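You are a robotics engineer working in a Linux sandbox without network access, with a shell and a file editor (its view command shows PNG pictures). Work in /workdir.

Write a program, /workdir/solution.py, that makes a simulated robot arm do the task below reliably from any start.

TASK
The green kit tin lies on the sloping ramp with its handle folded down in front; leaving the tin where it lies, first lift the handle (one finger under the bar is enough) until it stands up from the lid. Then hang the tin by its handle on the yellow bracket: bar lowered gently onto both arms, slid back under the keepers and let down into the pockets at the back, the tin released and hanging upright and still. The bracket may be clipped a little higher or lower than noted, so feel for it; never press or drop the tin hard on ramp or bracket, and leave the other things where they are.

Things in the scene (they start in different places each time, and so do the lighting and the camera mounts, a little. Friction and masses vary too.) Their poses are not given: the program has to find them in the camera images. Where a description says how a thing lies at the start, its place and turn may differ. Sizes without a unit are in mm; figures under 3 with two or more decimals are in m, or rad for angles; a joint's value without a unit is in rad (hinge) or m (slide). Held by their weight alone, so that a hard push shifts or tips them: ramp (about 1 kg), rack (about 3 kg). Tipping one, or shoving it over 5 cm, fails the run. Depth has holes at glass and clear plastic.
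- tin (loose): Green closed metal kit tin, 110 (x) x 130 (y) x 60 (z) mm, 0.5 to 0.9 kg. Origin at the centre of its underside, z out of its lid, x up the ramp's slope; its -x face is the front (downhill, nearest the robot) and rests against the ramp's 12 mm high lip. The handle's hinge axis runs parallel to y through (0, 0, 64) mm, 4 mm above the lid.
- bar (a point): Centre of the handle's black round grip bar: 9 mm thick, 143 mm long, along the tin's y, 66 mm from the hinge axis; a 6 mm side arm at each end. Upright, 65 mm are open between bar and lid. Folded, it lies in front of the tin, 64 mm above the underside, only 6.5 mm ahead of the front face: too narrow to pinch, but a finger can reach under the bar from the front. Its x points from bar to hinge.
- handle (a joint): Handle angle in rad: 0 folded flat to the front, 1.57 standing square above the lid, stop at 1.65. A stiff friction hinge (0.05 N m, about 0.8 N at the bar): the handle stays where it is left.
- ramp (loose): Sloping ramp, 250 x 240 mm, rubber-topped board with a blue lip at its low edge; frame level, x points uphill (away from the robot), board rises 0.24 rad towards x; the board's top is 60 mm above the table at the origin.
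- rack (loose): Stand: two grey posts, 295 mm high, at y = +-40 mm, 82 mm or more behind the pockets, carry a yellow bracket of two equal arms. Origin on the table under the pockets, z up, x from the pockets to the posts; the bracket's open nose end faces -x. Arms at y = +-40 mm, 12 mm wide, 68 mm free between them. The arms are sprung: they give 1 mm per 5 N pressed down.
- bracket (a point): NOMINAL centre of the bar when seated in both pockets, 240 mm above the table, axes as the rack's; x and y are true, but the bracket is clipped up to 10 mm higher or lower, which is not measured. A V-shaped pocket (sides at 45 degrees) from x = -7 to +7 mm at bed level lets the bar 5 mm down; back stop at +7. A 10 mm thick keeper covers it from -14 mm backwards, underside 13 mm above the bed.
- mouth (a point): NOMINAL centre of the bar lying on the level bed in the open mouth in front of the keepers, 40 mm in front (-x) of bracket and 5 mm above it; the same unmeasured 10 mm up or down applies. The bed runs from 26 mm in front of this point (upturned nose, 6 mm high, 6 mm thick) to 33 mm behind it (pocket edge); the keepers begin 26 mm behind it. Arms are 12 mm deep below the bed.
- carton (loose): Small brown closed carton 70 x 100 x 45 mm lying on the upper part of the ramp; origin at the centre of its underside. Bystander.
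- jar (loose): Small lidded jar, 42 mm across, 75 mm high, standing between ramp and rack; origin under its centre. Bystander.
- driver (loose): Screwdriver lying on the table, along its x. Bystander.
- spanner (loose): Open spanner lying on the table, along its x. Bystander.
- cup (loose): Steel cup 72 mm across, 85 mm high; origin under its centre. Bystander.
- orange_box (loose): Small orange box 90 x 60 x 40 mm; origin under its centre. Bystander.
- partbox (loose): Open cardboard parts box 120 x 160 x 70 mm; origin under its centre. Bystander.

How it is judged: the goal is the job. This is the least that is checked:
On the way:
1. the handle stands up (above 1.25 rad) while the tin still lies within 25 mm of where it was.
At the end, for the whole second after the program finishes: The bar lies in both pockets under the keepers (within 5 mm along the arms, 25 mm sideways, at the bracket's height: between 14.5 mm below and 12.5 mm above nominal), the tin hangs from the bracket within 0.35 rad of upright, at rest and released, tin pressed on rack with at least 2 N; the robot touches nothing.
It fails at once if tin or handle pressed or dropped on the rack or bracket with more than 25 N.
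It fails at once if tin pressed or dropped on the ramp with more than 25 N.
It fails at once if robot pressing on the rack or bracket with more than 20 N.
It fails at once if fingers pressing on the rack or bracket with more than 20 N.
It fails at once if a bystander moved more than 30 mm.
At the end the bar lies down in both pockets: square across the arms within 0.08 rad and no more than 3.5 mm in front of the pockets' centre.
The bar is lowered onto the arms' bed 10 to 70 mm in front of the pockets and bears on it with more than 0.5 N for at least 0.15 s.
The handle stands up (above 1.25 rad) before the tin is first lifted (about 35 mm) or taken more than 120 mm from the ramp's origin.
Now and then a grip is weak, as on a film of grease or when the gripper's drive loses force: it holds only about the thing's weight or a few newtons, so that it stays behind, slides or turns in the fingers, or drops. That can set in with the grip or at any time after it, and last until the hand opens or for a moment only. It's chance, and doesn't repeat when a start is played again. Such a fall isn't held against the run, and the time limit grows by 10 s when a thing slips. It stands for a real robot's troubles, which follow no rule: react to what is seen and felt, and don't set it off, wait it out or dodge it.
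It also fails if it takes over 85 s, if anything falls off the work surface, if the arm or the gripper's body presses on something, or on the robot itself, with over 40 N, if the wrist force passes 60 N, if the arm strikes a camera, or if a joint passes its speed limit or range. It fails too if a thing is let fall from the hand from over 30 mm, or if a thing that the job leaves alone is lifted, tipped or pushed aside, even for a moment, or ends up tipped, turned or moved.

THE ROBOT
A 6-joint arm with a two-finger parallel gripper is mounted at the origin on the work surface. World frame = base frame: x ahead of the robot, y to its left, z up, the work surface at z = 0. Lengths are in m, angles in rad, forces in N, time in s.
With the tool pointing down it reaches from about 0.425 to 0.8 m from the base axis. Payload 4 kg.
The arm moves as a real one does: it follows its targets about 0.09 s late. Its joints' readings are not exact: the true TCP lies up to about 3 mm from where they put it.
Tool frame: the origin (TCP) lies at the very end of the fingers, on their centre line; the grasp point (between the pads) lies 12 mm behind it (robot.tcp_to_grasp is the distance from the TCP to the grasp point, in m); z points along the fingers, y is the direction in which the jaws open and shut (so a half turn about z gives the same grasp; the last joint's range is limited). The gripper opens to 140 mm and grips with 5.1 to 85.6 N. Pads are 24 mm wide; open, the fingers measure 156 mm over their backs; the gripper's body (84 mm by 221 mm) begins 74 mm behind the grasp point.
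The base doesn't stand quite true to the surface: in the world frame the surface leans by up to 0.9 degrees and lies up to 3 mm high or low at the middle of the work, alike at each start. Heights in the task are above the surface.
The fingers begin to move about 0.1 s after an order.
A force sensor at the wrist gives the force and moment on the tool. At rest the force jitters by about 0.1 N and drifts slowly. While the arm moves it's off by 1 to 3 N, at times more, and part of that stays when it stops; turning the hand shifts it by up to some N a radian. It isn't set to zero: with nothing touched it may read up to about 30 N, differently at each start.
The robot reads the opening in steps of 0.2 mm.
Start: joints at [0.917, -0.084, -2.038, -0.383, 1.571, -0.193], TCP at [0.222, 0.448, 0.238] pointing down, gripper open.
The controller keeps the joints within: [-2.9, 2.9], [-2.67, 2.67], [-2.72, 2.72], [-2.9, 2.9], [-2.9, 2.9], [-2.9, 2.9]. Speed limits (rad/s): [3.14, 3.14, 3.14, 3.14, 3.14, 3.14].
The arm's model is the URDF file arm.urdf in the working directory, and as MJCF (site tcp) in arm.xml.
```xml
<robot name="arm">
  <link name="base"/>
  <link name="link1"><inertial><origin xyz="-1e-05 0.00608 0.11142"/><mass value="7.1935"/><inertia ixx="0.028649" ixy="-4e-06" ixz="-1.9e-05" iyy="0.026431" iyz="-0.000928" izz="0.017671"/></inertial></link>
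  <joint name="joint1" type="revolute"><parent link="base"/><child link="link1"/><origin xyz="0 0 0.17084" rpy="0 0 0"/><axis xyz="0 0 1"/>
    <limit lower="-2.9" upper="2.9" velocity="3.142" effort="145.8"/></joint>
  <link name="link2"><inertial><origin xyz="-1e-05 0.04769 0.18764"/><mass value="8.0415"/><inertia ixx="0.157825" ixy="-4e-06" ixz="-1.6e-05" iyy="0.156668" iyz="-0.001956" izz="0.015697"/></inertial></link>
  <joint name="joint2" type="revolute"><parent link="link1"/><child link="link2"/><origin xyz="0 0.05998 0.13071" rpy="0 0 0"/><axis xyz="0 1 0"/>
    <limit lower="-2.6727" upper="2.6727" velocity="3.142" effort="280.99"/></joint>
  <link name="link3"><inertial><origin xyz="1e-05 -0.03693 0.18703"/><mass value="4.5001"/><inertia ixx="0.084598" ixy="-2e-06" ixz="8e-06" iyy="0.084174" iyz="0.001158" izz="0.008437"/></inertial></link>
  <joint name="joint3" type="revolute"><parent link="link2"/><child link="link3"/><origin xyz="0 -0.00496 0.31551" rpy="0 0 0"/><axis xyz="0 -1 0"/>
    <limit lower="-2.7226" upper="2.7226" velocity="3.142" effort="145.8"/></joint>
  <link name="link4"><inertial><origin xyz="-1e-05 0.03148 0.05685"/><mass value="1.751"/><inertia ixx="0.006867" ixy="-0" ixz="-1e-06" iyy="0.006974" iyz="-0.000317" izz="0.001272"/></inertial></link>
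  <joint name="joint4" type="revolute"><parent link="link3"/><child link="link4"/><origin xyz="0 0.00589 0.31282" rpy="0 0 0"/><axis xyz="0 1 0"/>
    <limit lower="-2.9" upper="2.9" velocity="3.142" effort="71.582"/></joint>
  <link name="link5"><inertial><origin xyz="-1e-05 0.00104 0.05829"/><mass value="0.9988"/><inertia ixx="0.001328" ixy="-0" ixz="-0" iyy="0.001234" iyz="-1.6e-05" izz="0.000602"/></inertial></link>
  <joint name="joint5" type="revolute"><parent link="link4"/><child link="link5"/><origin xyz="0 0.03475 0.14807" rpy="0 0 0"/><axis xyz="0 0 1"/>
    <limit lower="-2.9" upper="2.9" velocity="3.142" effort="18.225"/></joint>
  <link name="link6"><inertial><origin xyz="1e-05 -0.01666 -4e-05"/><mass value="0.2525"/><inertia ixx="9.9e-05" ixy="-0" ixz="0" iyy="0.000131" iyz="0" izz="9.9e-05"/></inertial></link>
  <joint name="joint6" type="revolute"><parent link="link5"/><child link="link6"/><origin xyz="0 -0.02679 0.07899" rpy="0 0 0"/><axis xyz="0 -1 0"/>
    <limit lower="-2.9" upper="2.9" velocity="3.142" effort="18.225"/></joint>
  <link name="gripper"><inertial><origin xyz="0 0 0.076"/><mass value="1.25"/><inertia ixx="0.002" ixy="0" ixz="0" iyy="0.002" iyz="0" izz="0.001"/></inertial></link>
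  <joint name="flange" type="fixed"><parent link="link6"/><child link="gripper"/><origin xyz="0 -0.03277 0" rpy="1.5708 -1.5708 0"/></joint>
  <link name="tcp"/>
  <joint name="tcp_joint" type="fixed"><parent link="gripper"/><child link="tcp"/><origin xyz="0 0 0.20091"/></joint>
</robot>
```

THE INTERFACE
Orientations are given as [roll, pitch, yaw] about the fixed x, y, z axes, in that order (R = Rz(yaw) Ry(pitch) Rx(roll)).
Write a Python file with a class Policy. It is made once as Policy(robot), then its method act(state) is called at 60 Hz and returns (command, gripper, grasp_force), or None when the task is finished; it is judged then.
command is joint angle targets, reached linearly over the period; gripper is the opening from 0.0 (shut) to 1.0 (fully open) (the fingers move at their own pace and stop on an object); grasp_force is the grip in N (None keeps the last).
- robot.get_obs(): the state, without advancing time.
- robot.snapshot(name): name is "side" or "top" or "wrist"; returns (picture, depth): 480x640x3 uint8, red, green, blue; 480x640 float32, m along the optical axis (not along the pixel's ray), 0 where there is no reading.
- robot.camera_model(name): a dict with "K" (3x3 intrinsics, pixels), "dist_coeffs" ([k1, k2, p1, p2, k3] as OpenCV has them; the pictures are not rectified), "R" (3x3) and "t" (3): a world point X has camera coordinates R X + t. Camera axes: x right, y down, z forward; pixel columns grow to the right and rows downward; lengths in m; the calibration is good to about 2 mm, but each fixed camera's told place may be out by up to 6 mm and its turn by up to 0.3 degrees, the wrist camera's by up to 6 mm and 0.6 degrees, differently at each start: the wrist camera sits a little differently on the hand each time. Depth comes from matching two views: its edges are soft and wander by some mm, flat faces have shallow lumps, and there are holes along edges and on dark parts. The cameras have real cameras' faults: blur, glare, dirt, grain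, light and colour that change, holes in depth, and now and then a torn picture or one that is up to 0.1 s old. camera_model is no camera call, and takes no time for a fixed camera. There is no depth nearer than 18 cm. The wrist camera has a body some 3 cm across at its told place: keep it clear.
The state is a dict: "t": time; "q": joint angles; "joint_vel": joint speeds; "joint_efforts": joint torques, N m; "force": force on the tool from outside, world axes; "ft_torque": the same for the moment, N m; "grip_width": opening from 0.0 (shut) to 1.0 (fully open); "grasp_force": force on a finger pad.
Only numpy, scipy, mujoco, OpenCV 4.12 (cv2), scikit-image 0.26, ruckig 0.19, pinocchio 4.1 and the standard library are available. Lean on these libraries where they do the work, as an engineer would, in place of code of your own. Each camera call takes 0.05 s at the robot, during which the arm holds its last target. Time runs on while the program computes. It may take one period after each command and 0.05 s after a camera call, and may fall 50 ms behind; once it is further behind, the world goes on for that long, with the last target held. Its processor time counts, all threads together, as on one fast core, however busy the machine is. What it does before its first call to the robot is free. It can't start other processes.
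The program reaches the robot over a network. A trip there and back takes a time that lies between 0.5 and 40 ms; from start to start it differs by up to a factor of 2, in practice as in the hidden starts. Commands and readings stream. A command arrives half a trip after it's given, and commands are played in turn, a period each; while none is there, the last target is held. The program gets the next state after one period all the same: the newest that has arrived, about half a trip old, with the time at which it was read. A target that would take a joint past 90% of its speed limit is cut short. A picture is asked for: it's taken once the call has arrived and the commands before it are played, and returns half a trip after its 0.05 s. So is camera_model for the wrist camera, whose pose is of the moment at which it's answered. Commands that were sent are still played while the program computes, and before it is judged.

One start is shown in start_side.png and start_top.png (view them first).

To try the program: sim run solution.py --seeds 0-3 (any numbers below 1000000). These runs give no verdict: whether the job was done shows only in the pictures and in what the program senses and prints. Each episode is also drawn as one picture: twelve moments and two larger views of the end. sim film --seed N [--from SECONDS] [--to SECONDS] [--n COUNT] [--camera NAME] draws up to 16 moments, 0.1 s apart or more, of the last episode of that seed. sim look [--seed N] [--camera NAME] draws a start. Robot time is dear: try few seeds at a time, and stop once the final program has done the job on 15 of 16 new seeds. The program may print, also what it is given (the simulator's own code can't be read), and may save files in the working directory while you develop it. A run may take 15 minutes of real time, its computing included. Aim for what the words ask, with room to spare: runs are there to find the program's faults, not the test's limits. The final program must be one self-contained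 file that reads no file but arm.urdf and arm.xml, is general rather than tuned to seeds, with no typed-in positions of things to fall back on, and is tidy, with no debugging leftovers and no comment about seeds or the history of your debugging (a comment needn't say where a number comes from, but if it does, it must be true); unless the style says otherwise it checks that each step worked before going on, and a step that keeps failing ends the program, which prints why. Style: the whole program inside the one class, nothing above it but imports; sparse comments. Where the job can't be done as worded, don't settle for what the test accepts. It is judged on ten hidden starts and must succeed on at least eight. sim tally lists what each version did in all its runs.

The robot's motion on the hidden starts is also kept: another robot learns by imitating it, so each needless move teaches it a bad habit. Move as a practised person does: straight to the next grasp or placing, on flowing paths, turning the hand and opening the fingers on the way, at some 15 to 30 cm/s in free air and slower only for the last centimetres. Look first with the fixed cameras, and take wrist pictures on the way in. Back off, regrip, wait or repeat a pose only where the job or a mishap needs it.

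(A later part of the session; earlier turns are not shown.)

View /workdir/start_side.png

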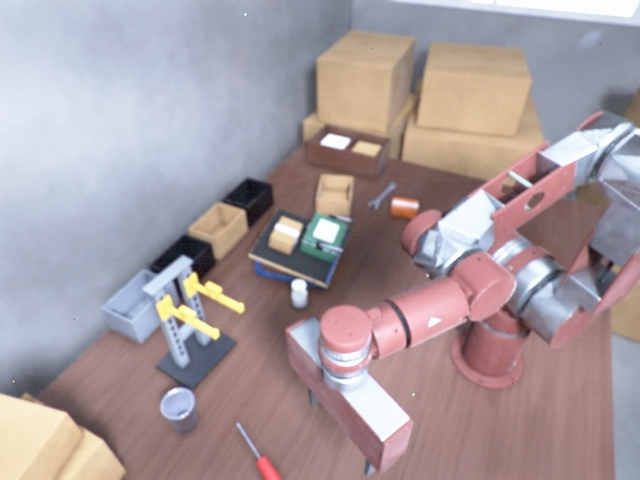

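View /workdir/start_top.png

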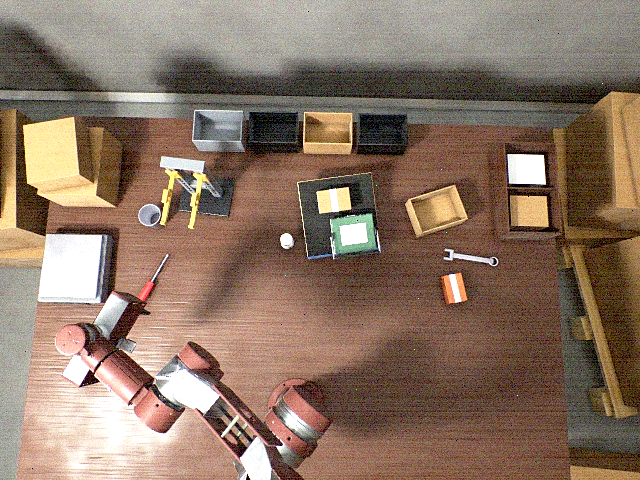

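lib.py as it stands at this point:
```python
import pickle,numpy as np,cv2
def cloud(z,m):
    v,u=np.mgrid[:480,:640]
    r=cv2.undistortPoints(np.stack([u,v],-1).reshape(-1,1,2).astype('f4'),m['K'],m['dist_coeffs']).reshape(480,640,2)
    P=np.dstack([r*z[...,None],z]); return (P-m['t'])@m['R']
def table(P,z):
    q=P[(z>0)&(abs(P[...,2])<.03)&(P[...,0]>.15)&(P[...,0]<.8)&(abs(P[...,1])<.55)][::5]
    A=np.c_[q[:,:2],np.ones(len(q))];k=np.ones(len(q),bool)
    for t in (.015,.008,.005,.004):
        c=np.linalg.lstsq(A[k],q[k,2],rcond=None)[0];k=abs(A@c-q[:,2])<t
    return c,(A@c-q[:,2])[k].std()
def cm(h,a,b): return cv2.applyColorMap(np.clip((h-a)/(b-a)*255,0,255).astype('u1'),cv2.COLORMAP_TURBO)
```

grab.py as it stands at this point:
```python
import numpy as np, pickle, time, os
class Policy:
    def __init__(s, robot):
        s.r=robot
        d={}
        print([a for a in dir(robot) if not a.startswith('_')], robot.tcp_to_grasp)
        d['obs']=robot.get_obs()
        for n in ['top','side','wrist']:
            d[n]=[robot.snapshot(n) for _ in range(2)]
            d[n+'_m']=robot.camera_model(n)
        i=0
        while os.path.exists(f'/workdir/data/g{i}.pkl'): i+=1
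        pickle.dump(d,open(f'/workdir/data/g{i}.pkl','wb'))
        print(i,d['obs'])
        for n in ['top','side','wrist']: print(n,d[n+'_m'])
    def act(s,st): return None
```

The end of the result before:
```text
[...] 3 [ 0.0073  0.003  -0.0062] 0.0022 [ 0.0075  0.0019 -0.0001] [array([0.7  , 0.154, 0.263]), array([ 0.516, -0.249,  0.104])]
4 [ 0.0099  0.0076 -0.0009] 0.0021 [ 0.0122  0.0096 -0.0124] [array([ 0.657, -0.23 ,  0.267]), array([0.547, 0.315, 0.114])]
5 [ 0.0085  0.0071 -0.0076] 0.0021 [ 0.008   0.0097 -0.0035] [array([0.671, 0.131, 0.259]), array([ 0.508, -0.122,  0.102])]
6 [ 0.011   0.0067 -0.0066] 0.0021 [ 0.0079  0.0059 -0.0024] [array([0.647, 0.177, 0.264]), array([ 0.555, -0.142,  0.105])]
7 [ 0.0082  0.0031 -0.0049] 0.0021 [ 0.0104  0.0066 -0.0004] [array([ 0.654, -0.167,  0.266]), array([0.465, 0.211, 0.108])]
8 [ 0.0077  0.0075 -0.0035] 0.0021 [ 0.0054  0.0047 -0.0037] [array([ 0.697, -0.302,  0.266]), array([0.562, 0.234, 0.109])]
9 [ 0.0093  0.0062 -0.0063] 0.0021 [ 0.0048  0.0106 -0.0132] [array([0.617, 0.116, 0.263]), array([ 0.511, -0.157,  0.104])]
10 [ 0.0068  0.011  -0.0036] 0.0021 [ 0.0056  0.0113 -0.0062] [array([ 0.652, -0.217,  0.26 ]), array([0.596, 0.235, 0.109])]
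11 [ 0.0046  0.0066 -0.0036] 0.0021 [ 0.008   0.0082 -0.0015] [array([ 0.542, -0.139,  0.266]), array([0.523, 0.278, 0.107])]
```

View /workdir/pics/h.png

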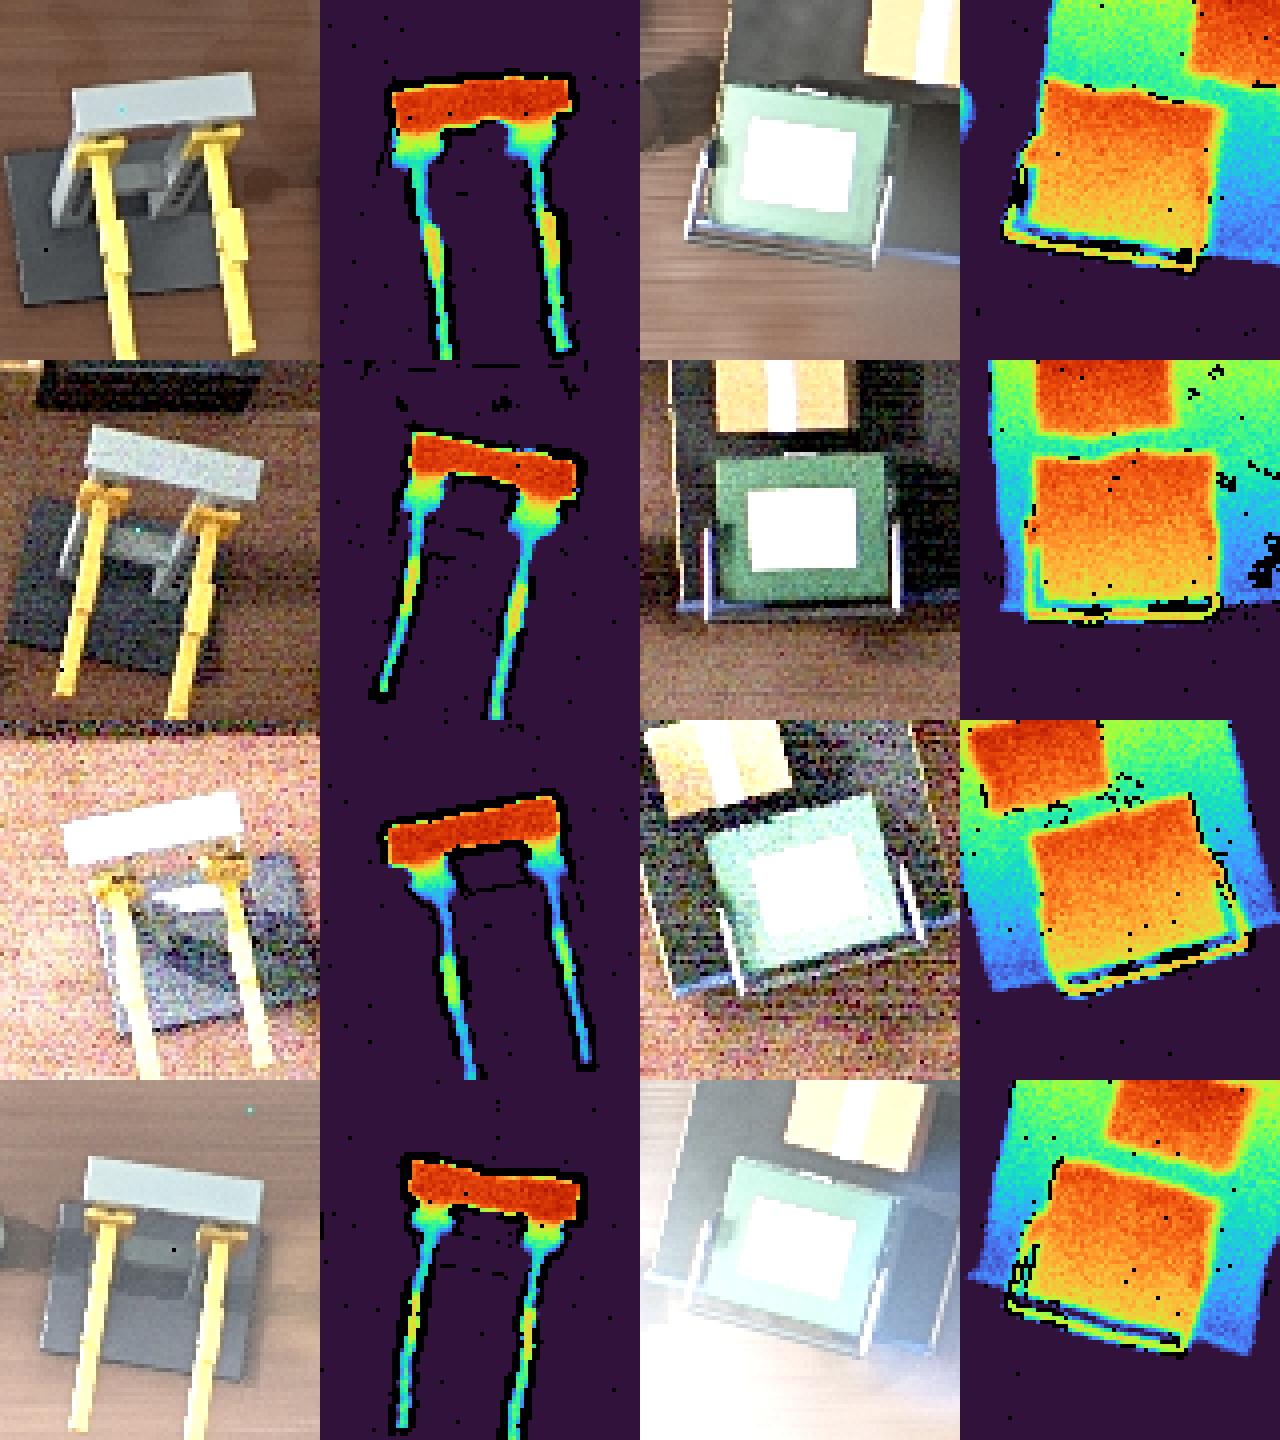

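```bash
cd /workdir; cat > v2.py <<'E'
from lib import *
import mujoco
m=mujoco.MjModel.from_xml_path('arm.xml');D=mujoco.MjData(m)
pts=[];col=[]
for i in (1,2,3,6):
    d=pickle.load(open(f'data/g{i}.pkl','rb'))
    for n in('top','side'):
        im,z=d[n][0];P=cloud(z,d[n+'_m']);k=(z>0)&(P[...,2]>.02)&(P[...,0]<.38)&(P[...,0]>-.25)&(P[...,1]>-.2)&(P[...,1]<.55)
        pts.append(P[k]);col.append(im[k][:,::-1])
P=np.vstack(pts);C=np.vstack(col);q=d['obs']['q'];D.qpos[:]=q;mujoco.mj_forward(m,D)
c,s=np.cos(q[0]),np.sin(q[0]);Rz=np.array([[c,-s,0],[s,c,0],[0,0,1]]);P=P@Rz;J=D.xpos@Rz
def view(a,b,dep,sg,H):
    im=np.full((H,1100,3),255,'u1');o=np.argsort(sg*P[:,dep])
    f=lambda X:(np.int32((X[...,a]+.2)*1400),np.int32(H-(X[...,b]+(.0 if b==2 else .12))*1400))
    for g in np.arange(-.2,.8,.05):
        X=np.full(3,g);u,v=f(X);cv2.line(im,(int(u),0),(int(u),H),(220,220,220));cv2.line(im,(0,int(v)),(1100,int(v)),(220,220,220))
        cv2.putText(im,'%.2f'%g,(int(u),12),0,.4,(0,0,0));cv2.putText(im,'%.2f'%g,(0,int(v)),0,.4,(0,0,0))
    u,v=f(P[o]);k=(u>=0)&(u<1100)&(v>=0)&(v<H);im[v[k],u[k]]=C[o][k]*.7
    for j in J: u,v=f(j);cv2.circle(im,(int(u),int(v)),4,(255,0,0),-1)
    return im
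cv2.imwrite('pics/arm.png',np.vstack([view(0,2,1,1,1000),view(0,1,2,1,480)]))
E
python v2.py
```

View /workdir/pics/arm.png

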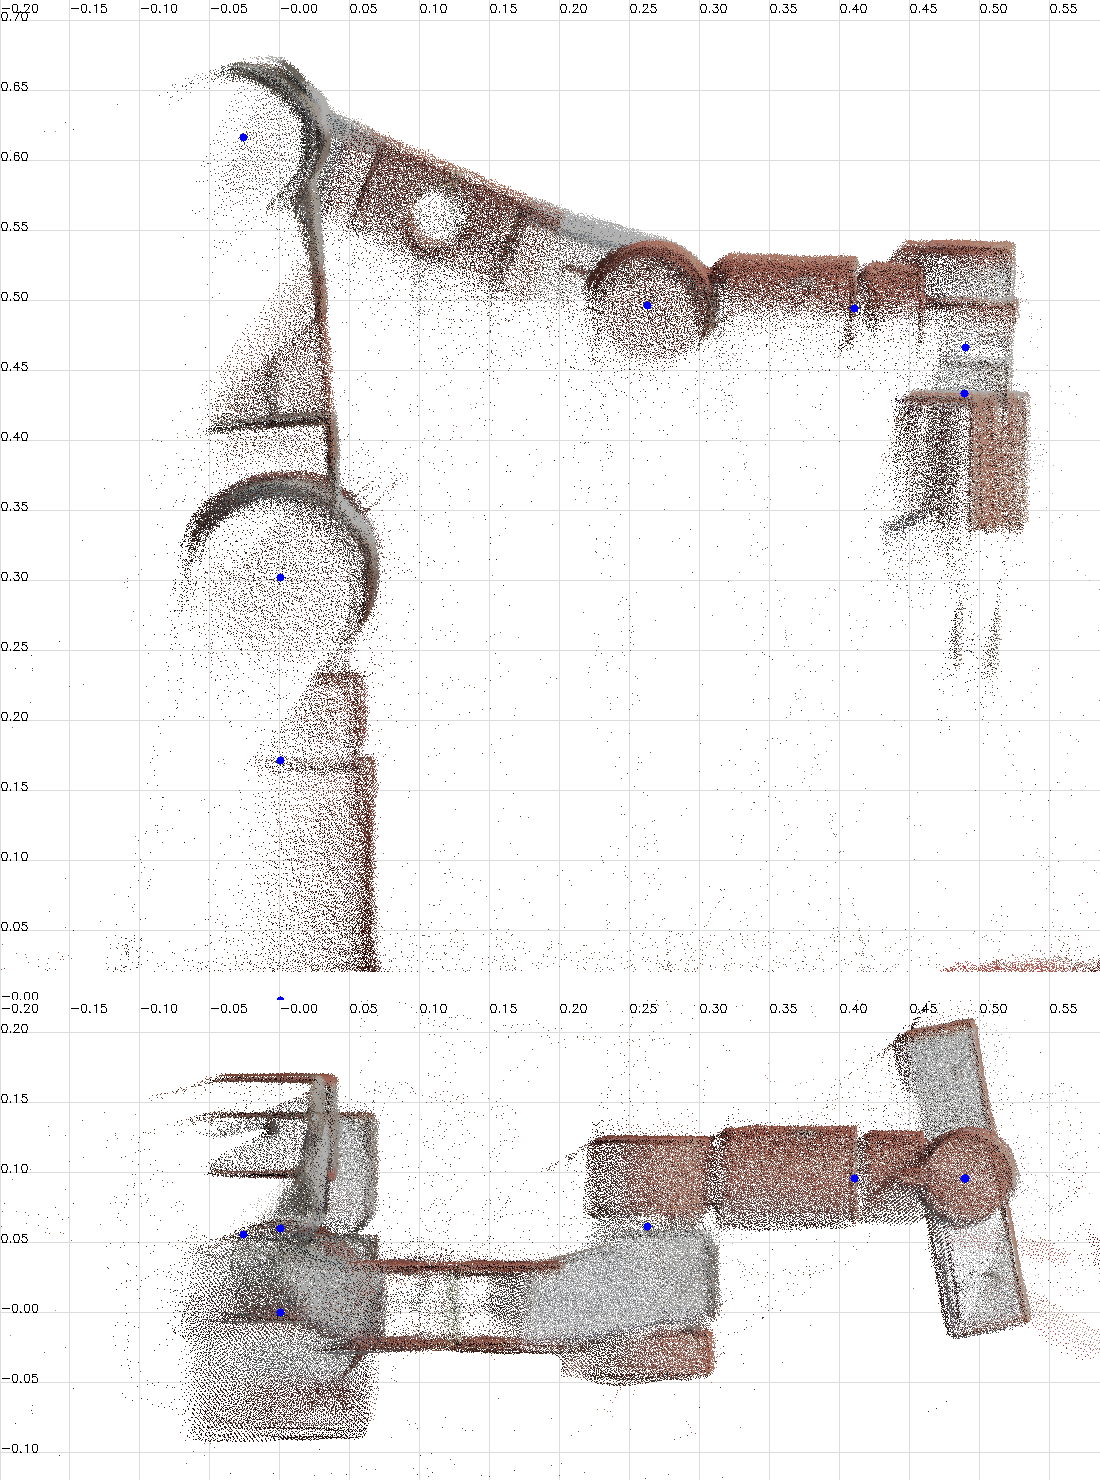

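```bash
cd /workdir; cat > v3.py <<'E'
from lib import *
rows=[]
for i in (0,1,2,4,7,9,11):
    d=pickle.load(open(f'data/g{i}.pkl','rb'))
    im,z=d['wrist'][0];h=cm(z,.17,.21);h[z==0]=0
    o=[cv2.resize(x[250:390,a:a+130],None,fx=2.5,fy=2.5,interpolation=0) for a in (100,475) for x in (im[...,::-1],h)]
    rows.append(np.hstack(o))
cv2.imwrite('pics/f.png',np.vstack(rows[:5]))
E
python v3.py
```

View /workdir/pics/f.png

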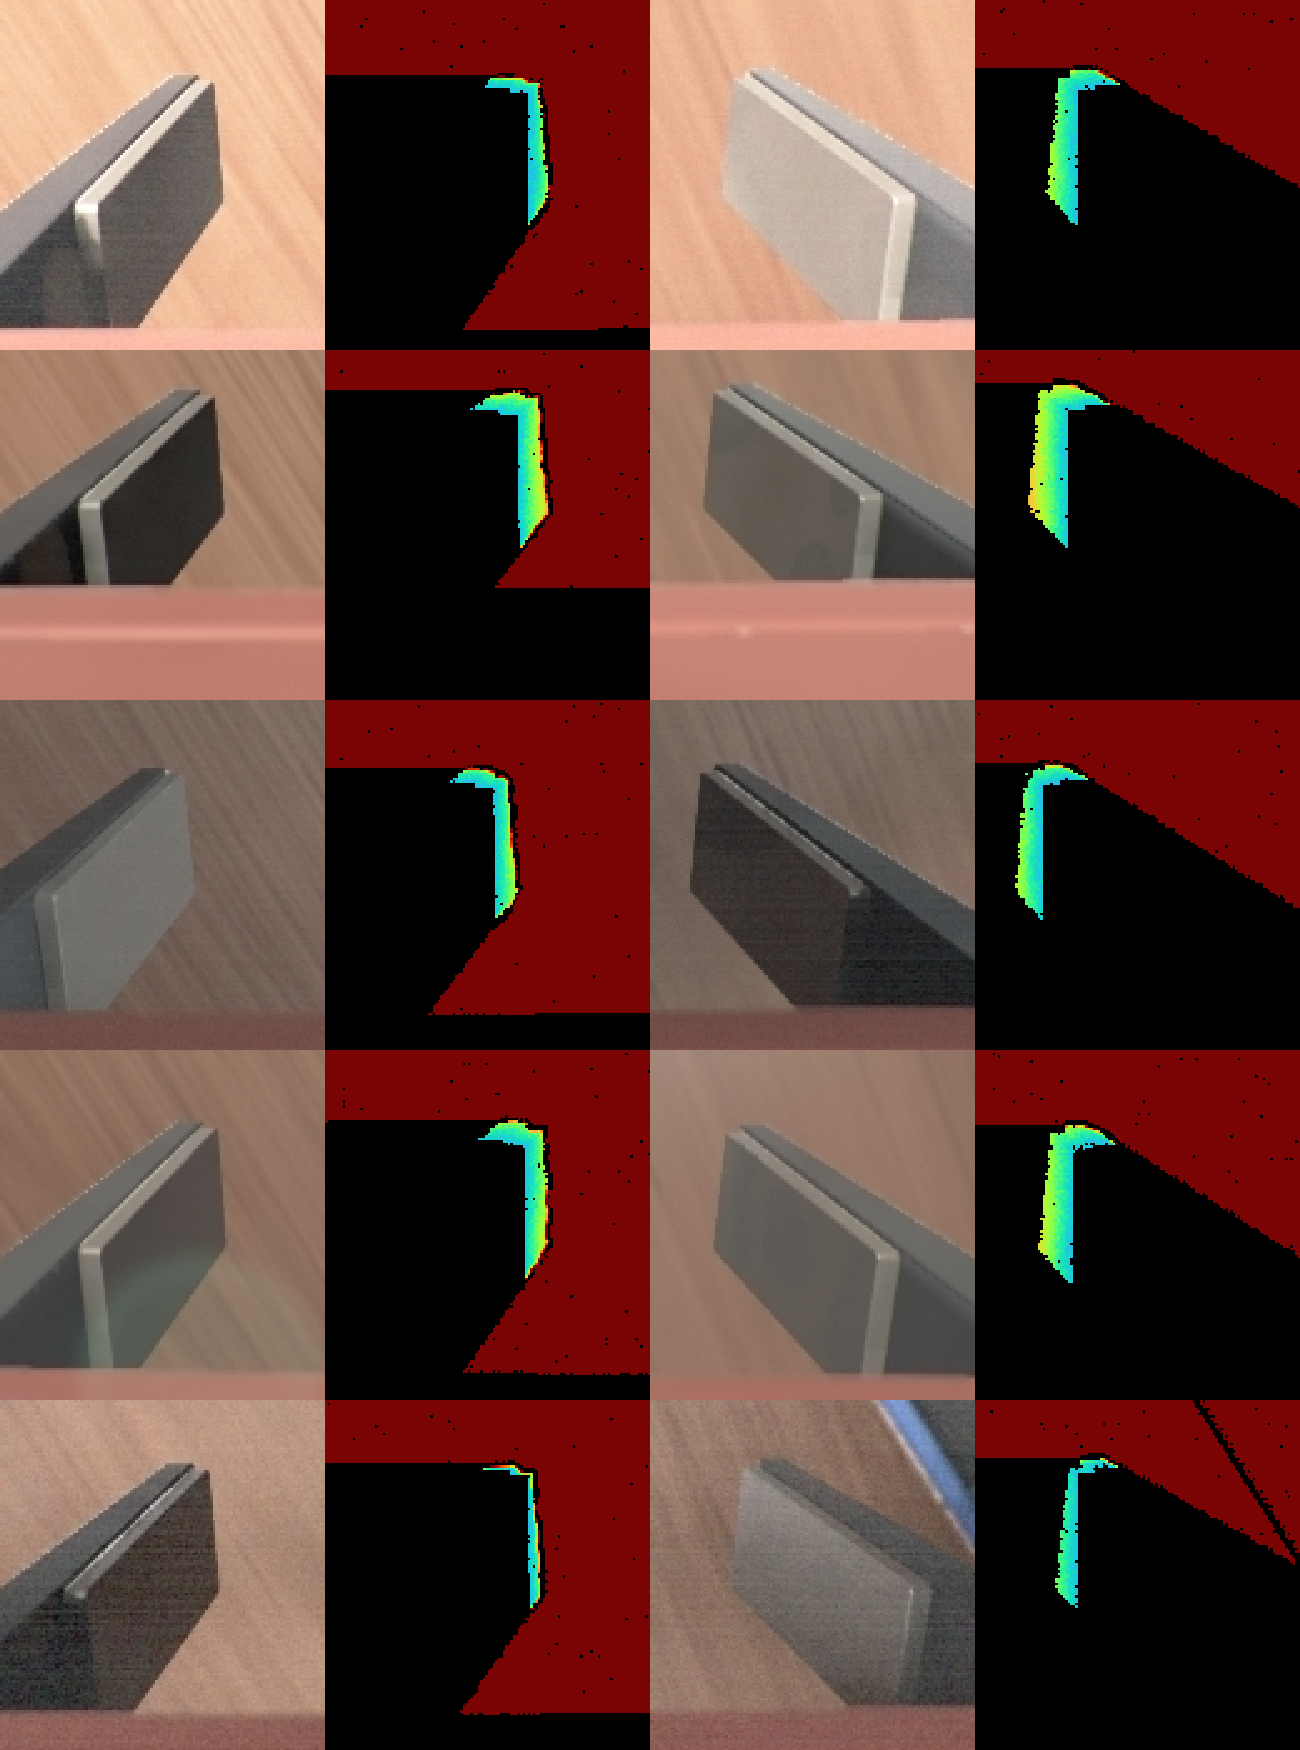

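```bash
cd /workdir; cat > explore.py <<'E'
import numpy as np, pickle, os, sys, mujoco, cv2
sys.path.insert(0,'/workdir')
from lib import *
from scipy.spatial.transform import Rotation as Ro
def crude(z,m):
    P=cloud(z,m);c,s=table(P,z);H=P[...,2]-(P[...,0]*c[0]+P[...,1]*c[1]+c[2])
    ws=(z>0)&(P[...,0]>.40)&(P[...,0]<.85)&(abs(P[...,1])<.45)
    a=P[ws&(H>.215)&(H<.275)];b=P[ws&(H>.29)&(H<.31)];b=np.median(b,0);a=a[np.linalg.norm(a[:,:2]-b[:2],axis=1)<.2].mean(0)
    d=(b-a)[:2];d/=np.linalg.norm(d);rack=(np.r_[b[:2]-.095*d,.24],np.arctan2(d[1],d[0]))
    k=cv2.erode((ws&(H>.088)&(H<.125)).astype('u1'),np.ones((9,9)))
    n,l,st,ce=cv2.connectedComponentsWithStats(k);q=P[l==1+st[1:,4].argmax()]
    g=np.linalg.lstsq(np.c_[q[:,:2],np.ones(len(q))],q[:,2],rcond=None)[0]
    return (q.mean(0),np.arctan2(g[1]-c[1],g[0]-c[0])),rack
def hand(yaw,t): return Ro.from_euler('yz',[-t,yaw]).as_matrix()@np.array([[0,1,0],[1,0,0],[0,0,-1.]])
class Policy:
    def __init__(s,robot):
        s.r=robot;s.m=mujoco.MjModel.from_xml_path('/workdir/arm.xml');s.D=mujoco.MjData(s.m);s.log=[];s.pics={};s.w=1
        s.q=robot.get_obs()['q'].copy();s.g=s.run()
    def fk(s,q):
        s.D.qpos[:]=q;mujoco.mj_kinematics(s.m,s.D);mujoco.mj_comPos(s.m,s.D);return s.D.site_xpos[0].copy(),s.D.site_xmat[0].reshape(3,3).copy()
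    def ik(s,p,R):
        q=s.q.copy();J=np.zeros((6,6))
        for _ in range(100):
            a,B=s.fk(q);e=np.r_[p-a,Ro.from_matrix(R@B.T).as_rotvec()];mujoco.mj_jacSite(s.m,s.D,J[:3],J[3:],0)
            d=np.linalg.solve(J.T@J+1e-4*np.eye(6),J.T@e);q+=d*min(1,.2/abs(d).max())
            if abs(e).max()<1e-6:break
        print(q.round(2));return q
    def go(s,p,R,T):
        a=s.q.copy();b=s.ik(p,R)
        for u in np.linspace(0,1,int(T*60)): s.q=a+(b-a)*u**3*(10-15*u+6*u*u);yield
    def wait(s,T):
        for _ in range(int(T*60)):yield
    def pic(s,k,n): s.pics[k]=(*s.r.snapshot(n),s.r.camera_model(n),s.r.get_obs())
    def run(s):
        s.pic('top','top');s.pic('w0','wrist')
        (tp,ty),(rp,ry)=crude(*s.pics['top'][1:3]);print(tp,ty,rp,ry)
        X=lambda y:np.array([np.cos(y),np.sin(y),0])
        yield from s.go(tp+[0,0,.10]-.02*X(ty),hand(ty,.45),2.5);yield from s.wait(.4);s.pic('tin','wrist')
        s.w=.1;yield from s.wait(1.8)
        yield from s.go(rp+[0,0,.025]-.13*X(ry),hand(ry,.25),2.5);yield from s.wait(.4);s.pic('rack','wrist')
        i=0
        while os.path.exists(f'/workdir/data/e{i}.pkl'): i+=1
        pickle.dump((s.pics,s.log),open(f'/workdir/data/e{i}.pkl','wb'))
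    def act(s,st):
        try: next(s.g)
        except StopIteration: return None
        s.log.append((st,s.q.copy(),s.w));return s.q,s.w,40
E
sim run explore.py --seeds 0-1
cat > v4.py <<'E'
from lib import *
rows=[]
for i in (0,1):
  p,log=pickle.load(open(f'data/e{i}.pkl','rb'))
  for k,(a,b) in (('tin',(0,.14)),('rack',(.2,.31))):
    im,z,m,o=p[k];h=cm(cloud(z,m)[...,2],a,b);h[z==0]=0;rows.append(np.hstack([im[...,::-1],h]))
  for st,q,w in log[::12]: print('%.2f'%st['t'],(st['q']-q).round(4),st['force'].round(1),w,round(st['grip_width'],3))
cv2.imwrite('pics/e.png',np.vstack(rows))
E
python v4.py | head -42
```

View /workdir/pics/e.png

```text
seed 0: ran (9.22 s, 0.05 s of it while the program computed)
  peaks (forces smoothed over 0.04 s; joint_speed as a share of its limit): {'wrist_N': 1.76, 'joint_speed': 0.37}
  printed:
    [0.56011841 0.3473619  0.11306289] -0.0628837703249212 [ 0.5411462  -0.24984432  0.24      ] 0.12647391088363333
    [ 0.52  0.4  -1.99 -1.2   1.33 -1.03]
    [-0.88 -0.26 -2.22 -0.53  1.78 -2.57]
seed 1: ran (9.24 s, 0.09 s of it while the program computed)
  peaks (forces smoothed over 0.04 s; joint_speed as a share of its limit): {'wrist_N': 20.88, 'joint_speed': 0.61}
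  printed:
    [ 0.54170447 -0.15153941  0.09888923] 0.2571758314801562 [0.5435054  0.33390274 0.24      ] -0.027052365070231985
    [-0.64  0.11 -2.38 -1.21  1.92 -2.41]
    [ 0.57 -0.07 -2.12 -0.69  1.43 -0.99]
seed 0 drawn, picture: /workdir/pics/film_14_0.png
seed 1 drawn, picture: /workdir/pics/film_14_1.png
2 run
0.00 [0. 0. 0. 0. 0. 0.] [  6.5  12.7 -21.3] 1 1.0
0.38 [ 0.0017 -0.0022 -0.0067  0.0068  0.001   0.0036] [  5.8  12.2 -22.1] 1 1.0
0.58 [ 0.0078 -0.0101 -0.0034  0.0163  0.0046  0.0151] [  5.   12.8 -21.9] 1 1.0
0.78 [ 0.0151 -0.0185 -0.0029  0.0312  0.0091  0.0311] [  4.9  12.7 -21.1] 1 1.0
0.98 [ 0.0225 -0.0273 -0.0036  0.0469  0.0139  0.0473] [  5.   12.1 -22.4] 1 1.0
1.18 [ 0.0284 -0.0343 -0.0043  0.0596  0.0177  0.0602] [  6.5  12.3 -21.1] 1 1.0
1.38 [ 0.0316 -0.0378 -0.0045  0.0667  0.0199  0.0675] [  6.9  14.7 -21. ] 1 1.0
1.58 [ 0.0315 -0.0373 -0.0043  0.067   0.0201  0.0678] [  5.9  14.  -20.7] 1 1.0
1.78 [ 0.028  -0.0328 -0.0035  0.0605  0.0182  0.0612] [  4.4  13.6 -22.1] 1 1.0
1.98 [ 0.0218 -0.0249 -0.0024  0.0482  0.0147  0.0488] [  6.3  12.2 -21.2] 1 1.0
2.18 [ 0.014  -0.0151 -0.0011  0.0323  0.0101  0.0326] [  5.4  12.8 -22.1] 1 1.0
2.38 [ 0.0066 -0.0066 -0.0004  0.0159  0.0051  0.0161] [  5.8  12.  -22.1] 1 1.0
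2.58 [ 0.0016 -0.0015  0.0001  0.0037  0.0013  0.0038] [  6.1  12.6 -21.5] 1 1.0
2.78 [ 0.0005 -0.0002  0.0002  0.0001  0.0002  0.0001] [  6.3  12.8 -21.8] 1 1.0
2.98 [ 0.0004 -0.0002  0.0002  0.      0.0001 -0.    ] [  6.2  12.7 -21.5] 1 1.0
3.25 [ 0.0001 -0.0001  0.0002  0.0001  0.     -0.    ] [  6.2  12.7 -21.6] 0.1 1.0
3.45 [ 0.      0.      0.0002  0.0001  0.     -0.    ] [  6.1  12.8 -21.5] 0.1 0.763
3.65 [-0.      0.      0.0002  0.      0.     -0.    ] [  6.1  12.8 -21.5] 0.1 0.447
3.85 [-0.      0.      0.0002  0.0001  0.     -0.    ] [  6.1  12.8 -21.6] 0.1 0.141
4.05 [-0.      0.      0.0002  0.0001  0.     -0.    ] [  6.1  12.7 -21.6] 0.1 0.101
4.25 [-0.      0.      0.0002  0.0001  0.     -0.    ] [  6.1  12.8 -21.5] 0.1 0.1
4.45 [-0.      0.      0.0002  0.0001  0.     -0.    ] [  6.1  12.8 -21.6] 0.1 0.1
4.65 [-0.      0.      0.0002  0.0001  0.     -0.    ] [  6.2  12.9 -21.6] 0.1 0.1
4.85 [-0.      0.      0.0002  0.0001  0.     -0.    ] [  6.1  12.7 -21.6] 0.1 0.1
5.05 [ 0.0009  0.0004  0.0003 -0.0004 -0.0003  0.0009] [  6.   12.8 -21.5] 0.1 0.1
5.25 [ 0.0147  0.0082  0.0026 -0.0079 -0.0049  0.015 ] [  5.8  12.3 -21.3] 0.1 0.1
5.45 [ 0.0394  0.019   0.0065 -0.0189 -0.0123  0.0414] [  5.2  13.5 -21.2] 0.1 0.1
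5.65 [ 0.0673  0.0319  0.0111 -0.0324 -0.0215  0.0722] [  5.   13.9 -20.6] 0.1 0.1
5.85 [ 0.092   0.0434  0.0153 -0.0445 -0.0299  0.0995] [  6.8  12.7 -21.9] 0.1 0.1
6.05 [ 0.1084  0.0508  0.018  -0.0528 -0.036   0.1183] [  7.1  13.3 -21. ] 0.1 0.1
6.25 [ 0.1139  0.053   0.0189 -0.0559 -0.0386  0.1254] [  5.   11.4 -20.8] 0.1 0.1
6.45 [ 0.1078  0.0494  0.0177 -0.0533 -0.0375  0.1196] [  6.4  12.6 -22. ] 0.1 0.1
6.65 [ 0.0909  0.0407  0.0145 -0.0454 -0.0327  0.1019] [  7.6  11.2 -21.6] 0.1 0.1
6.85 [ 0.066   0.0283  0.0101 -0.0335 -0.0251  0.0752] [  7.2  11.4 -19.8] 0.1 0.1
7.05 [ 0.0377  0.0145  0.0051 -0.0199 -0.0162  0.0444] [  5.5  11.2 -20.6] 0.1 0.1
7.25 [ 0.0127  0.0027  0.001  -0.0077 -0.0074  0.0168] [  5.2  12.7 -21.9] 0.1 0.1
7.45 [ 0.0008 -0.0008 -0.0004 -0.0008 -0.0013  0.0015] [  5.7  12.7 -21.4] 0.1 0.1
7.65 [ 0.0004 -0.0008 -0.0004 -0.0001 -0.0003 -0.    ] [  5.9  12.5 -21.4] 0.1 0.1
0.00 [0. 0. 0. 0. 0. 0.] [  2.  -12.   -5.5] 1 1.0
0.41 [ 0.0067 -0.0009 -0.0052  0.0067 -0.0015  0.0088] [  1.5 -12.3  -6.4] 1 1.0
0.61 [ 0.0292 -0.0048  0.0048  0.0163 -0.006   0.0395] [  1.1 -10.8  -5.6] 1 1.0
0.81 [ 0.0594 -0.0083  0.012   0.0323 -0.0127  0.0825] [  1.2 -11.6  -5.2] 1 1.0
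```

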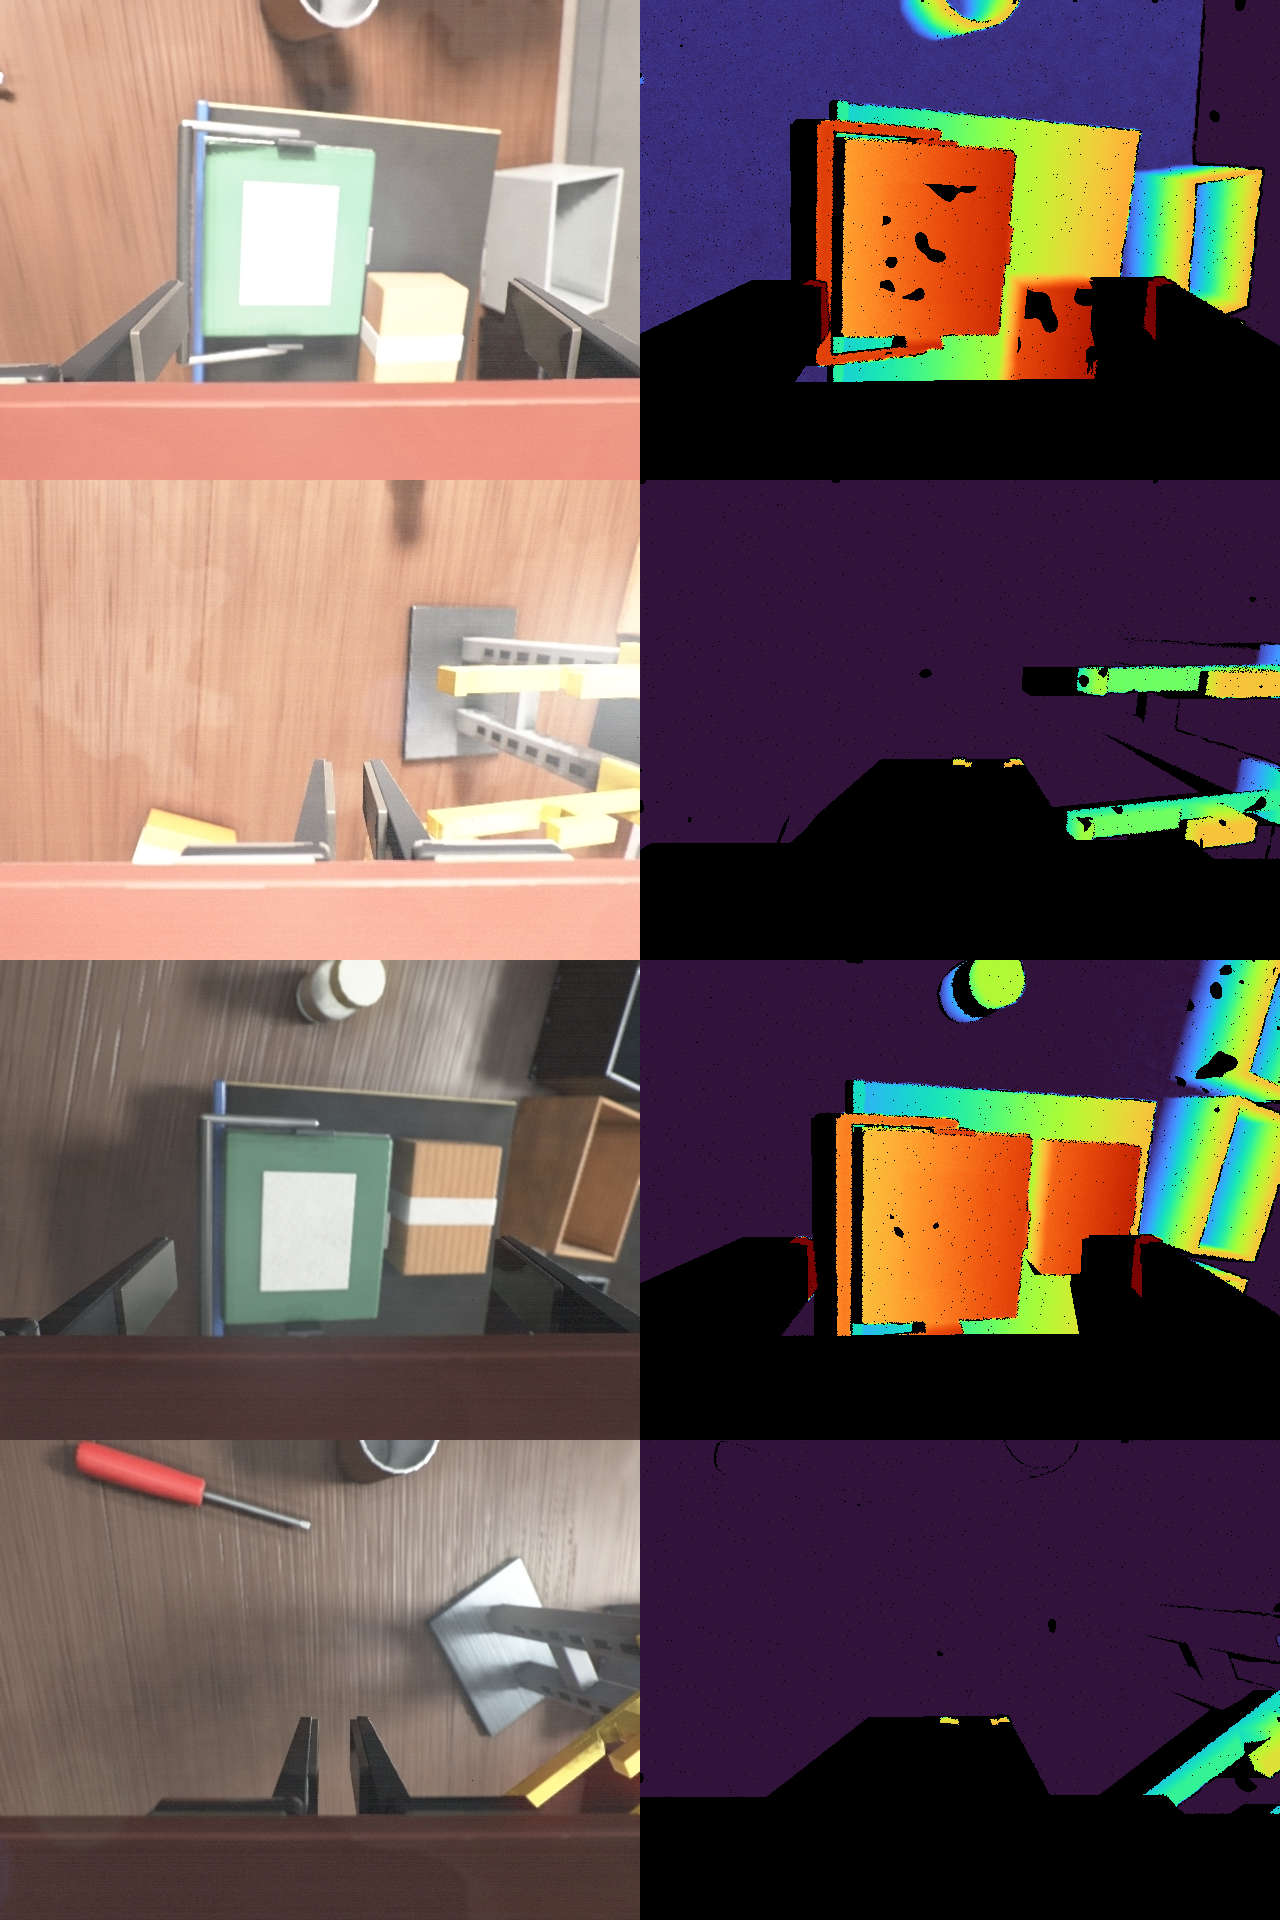

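```bash
cd /workdir; cat >> lib.py <<'E'
def plot(P,C,a,b,xr,yr,sc=5000,g=.01):
    W,H=int((xr[1]-xr[0])*sc),int((yr[1]-yr[0])*sc);im=np.full((H,W,3),255,'u1')
    for x in np.arange(np.ceil(xr[0]/g)*g,xr[1],g): u=int((x-xr[0])*sc);cv2.line(im,(u,0),(u,H),(220,220,220));cv2.putText(im,'%d'%round(x*1e3),(u,10),0,.35,(0,0,0))
    for y in np.arange(np.ceil(yr[0]/g)*g,yr[1],g): v=int((yr[1]-y)*sc);cv2.line(im,(0,v),(W,v),(220,220,220));cv2.putText(im,'%d'%round(y*1e3),(0,v),0,.35,(0,0,0))
    u=((P[:,a]-xr[0])*sc).astype(int);v=((yr[1]-P[:,b])*sc).astype(int);k=(u>=0)&(u<W-1)&(v>=0)&(v<H-1)
    for i in(0,1):
        for j in(0,1): im[v[k]+i,u[k]+j]=C[k] if np.ndim(C)>1 else C
    return im
E
cat > v5.py <<'E'
from lib import *
from scipy.spatial.transform import Rotation as Ro
p,log=pickle.load(open(f'data/e0.pkl','rb'))
R=Ro.from_euler('z',.1).as_matrix();o=np.array([.541,-.25,.24]);rows=[]
for k in('rack','top'):
    im,z,m,_=p[k];P=(cloud(z,m)[z>0]-o)@R;C=im[z>0][:,::-1]*.6;s=(P[:,2]>-.04)&(abs(P[:,1])<.08)&(P[:,0]>-.09)&(P[:,0]<.15);P=P[s];C=C[s]
    rows+=[plot(P,C,0,2,(-.09,.15),(-.03,.08),4500),plot(P,C,0,1,(-.09,.15),(-.075,.075),4500)]
cv2.imwrite('pics/r.png',np.vstack([np.hstack(rows[0::2]),np.hstack(rows[1::2])]))
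E
python v5.py
```

View /workdir/pics/r.png

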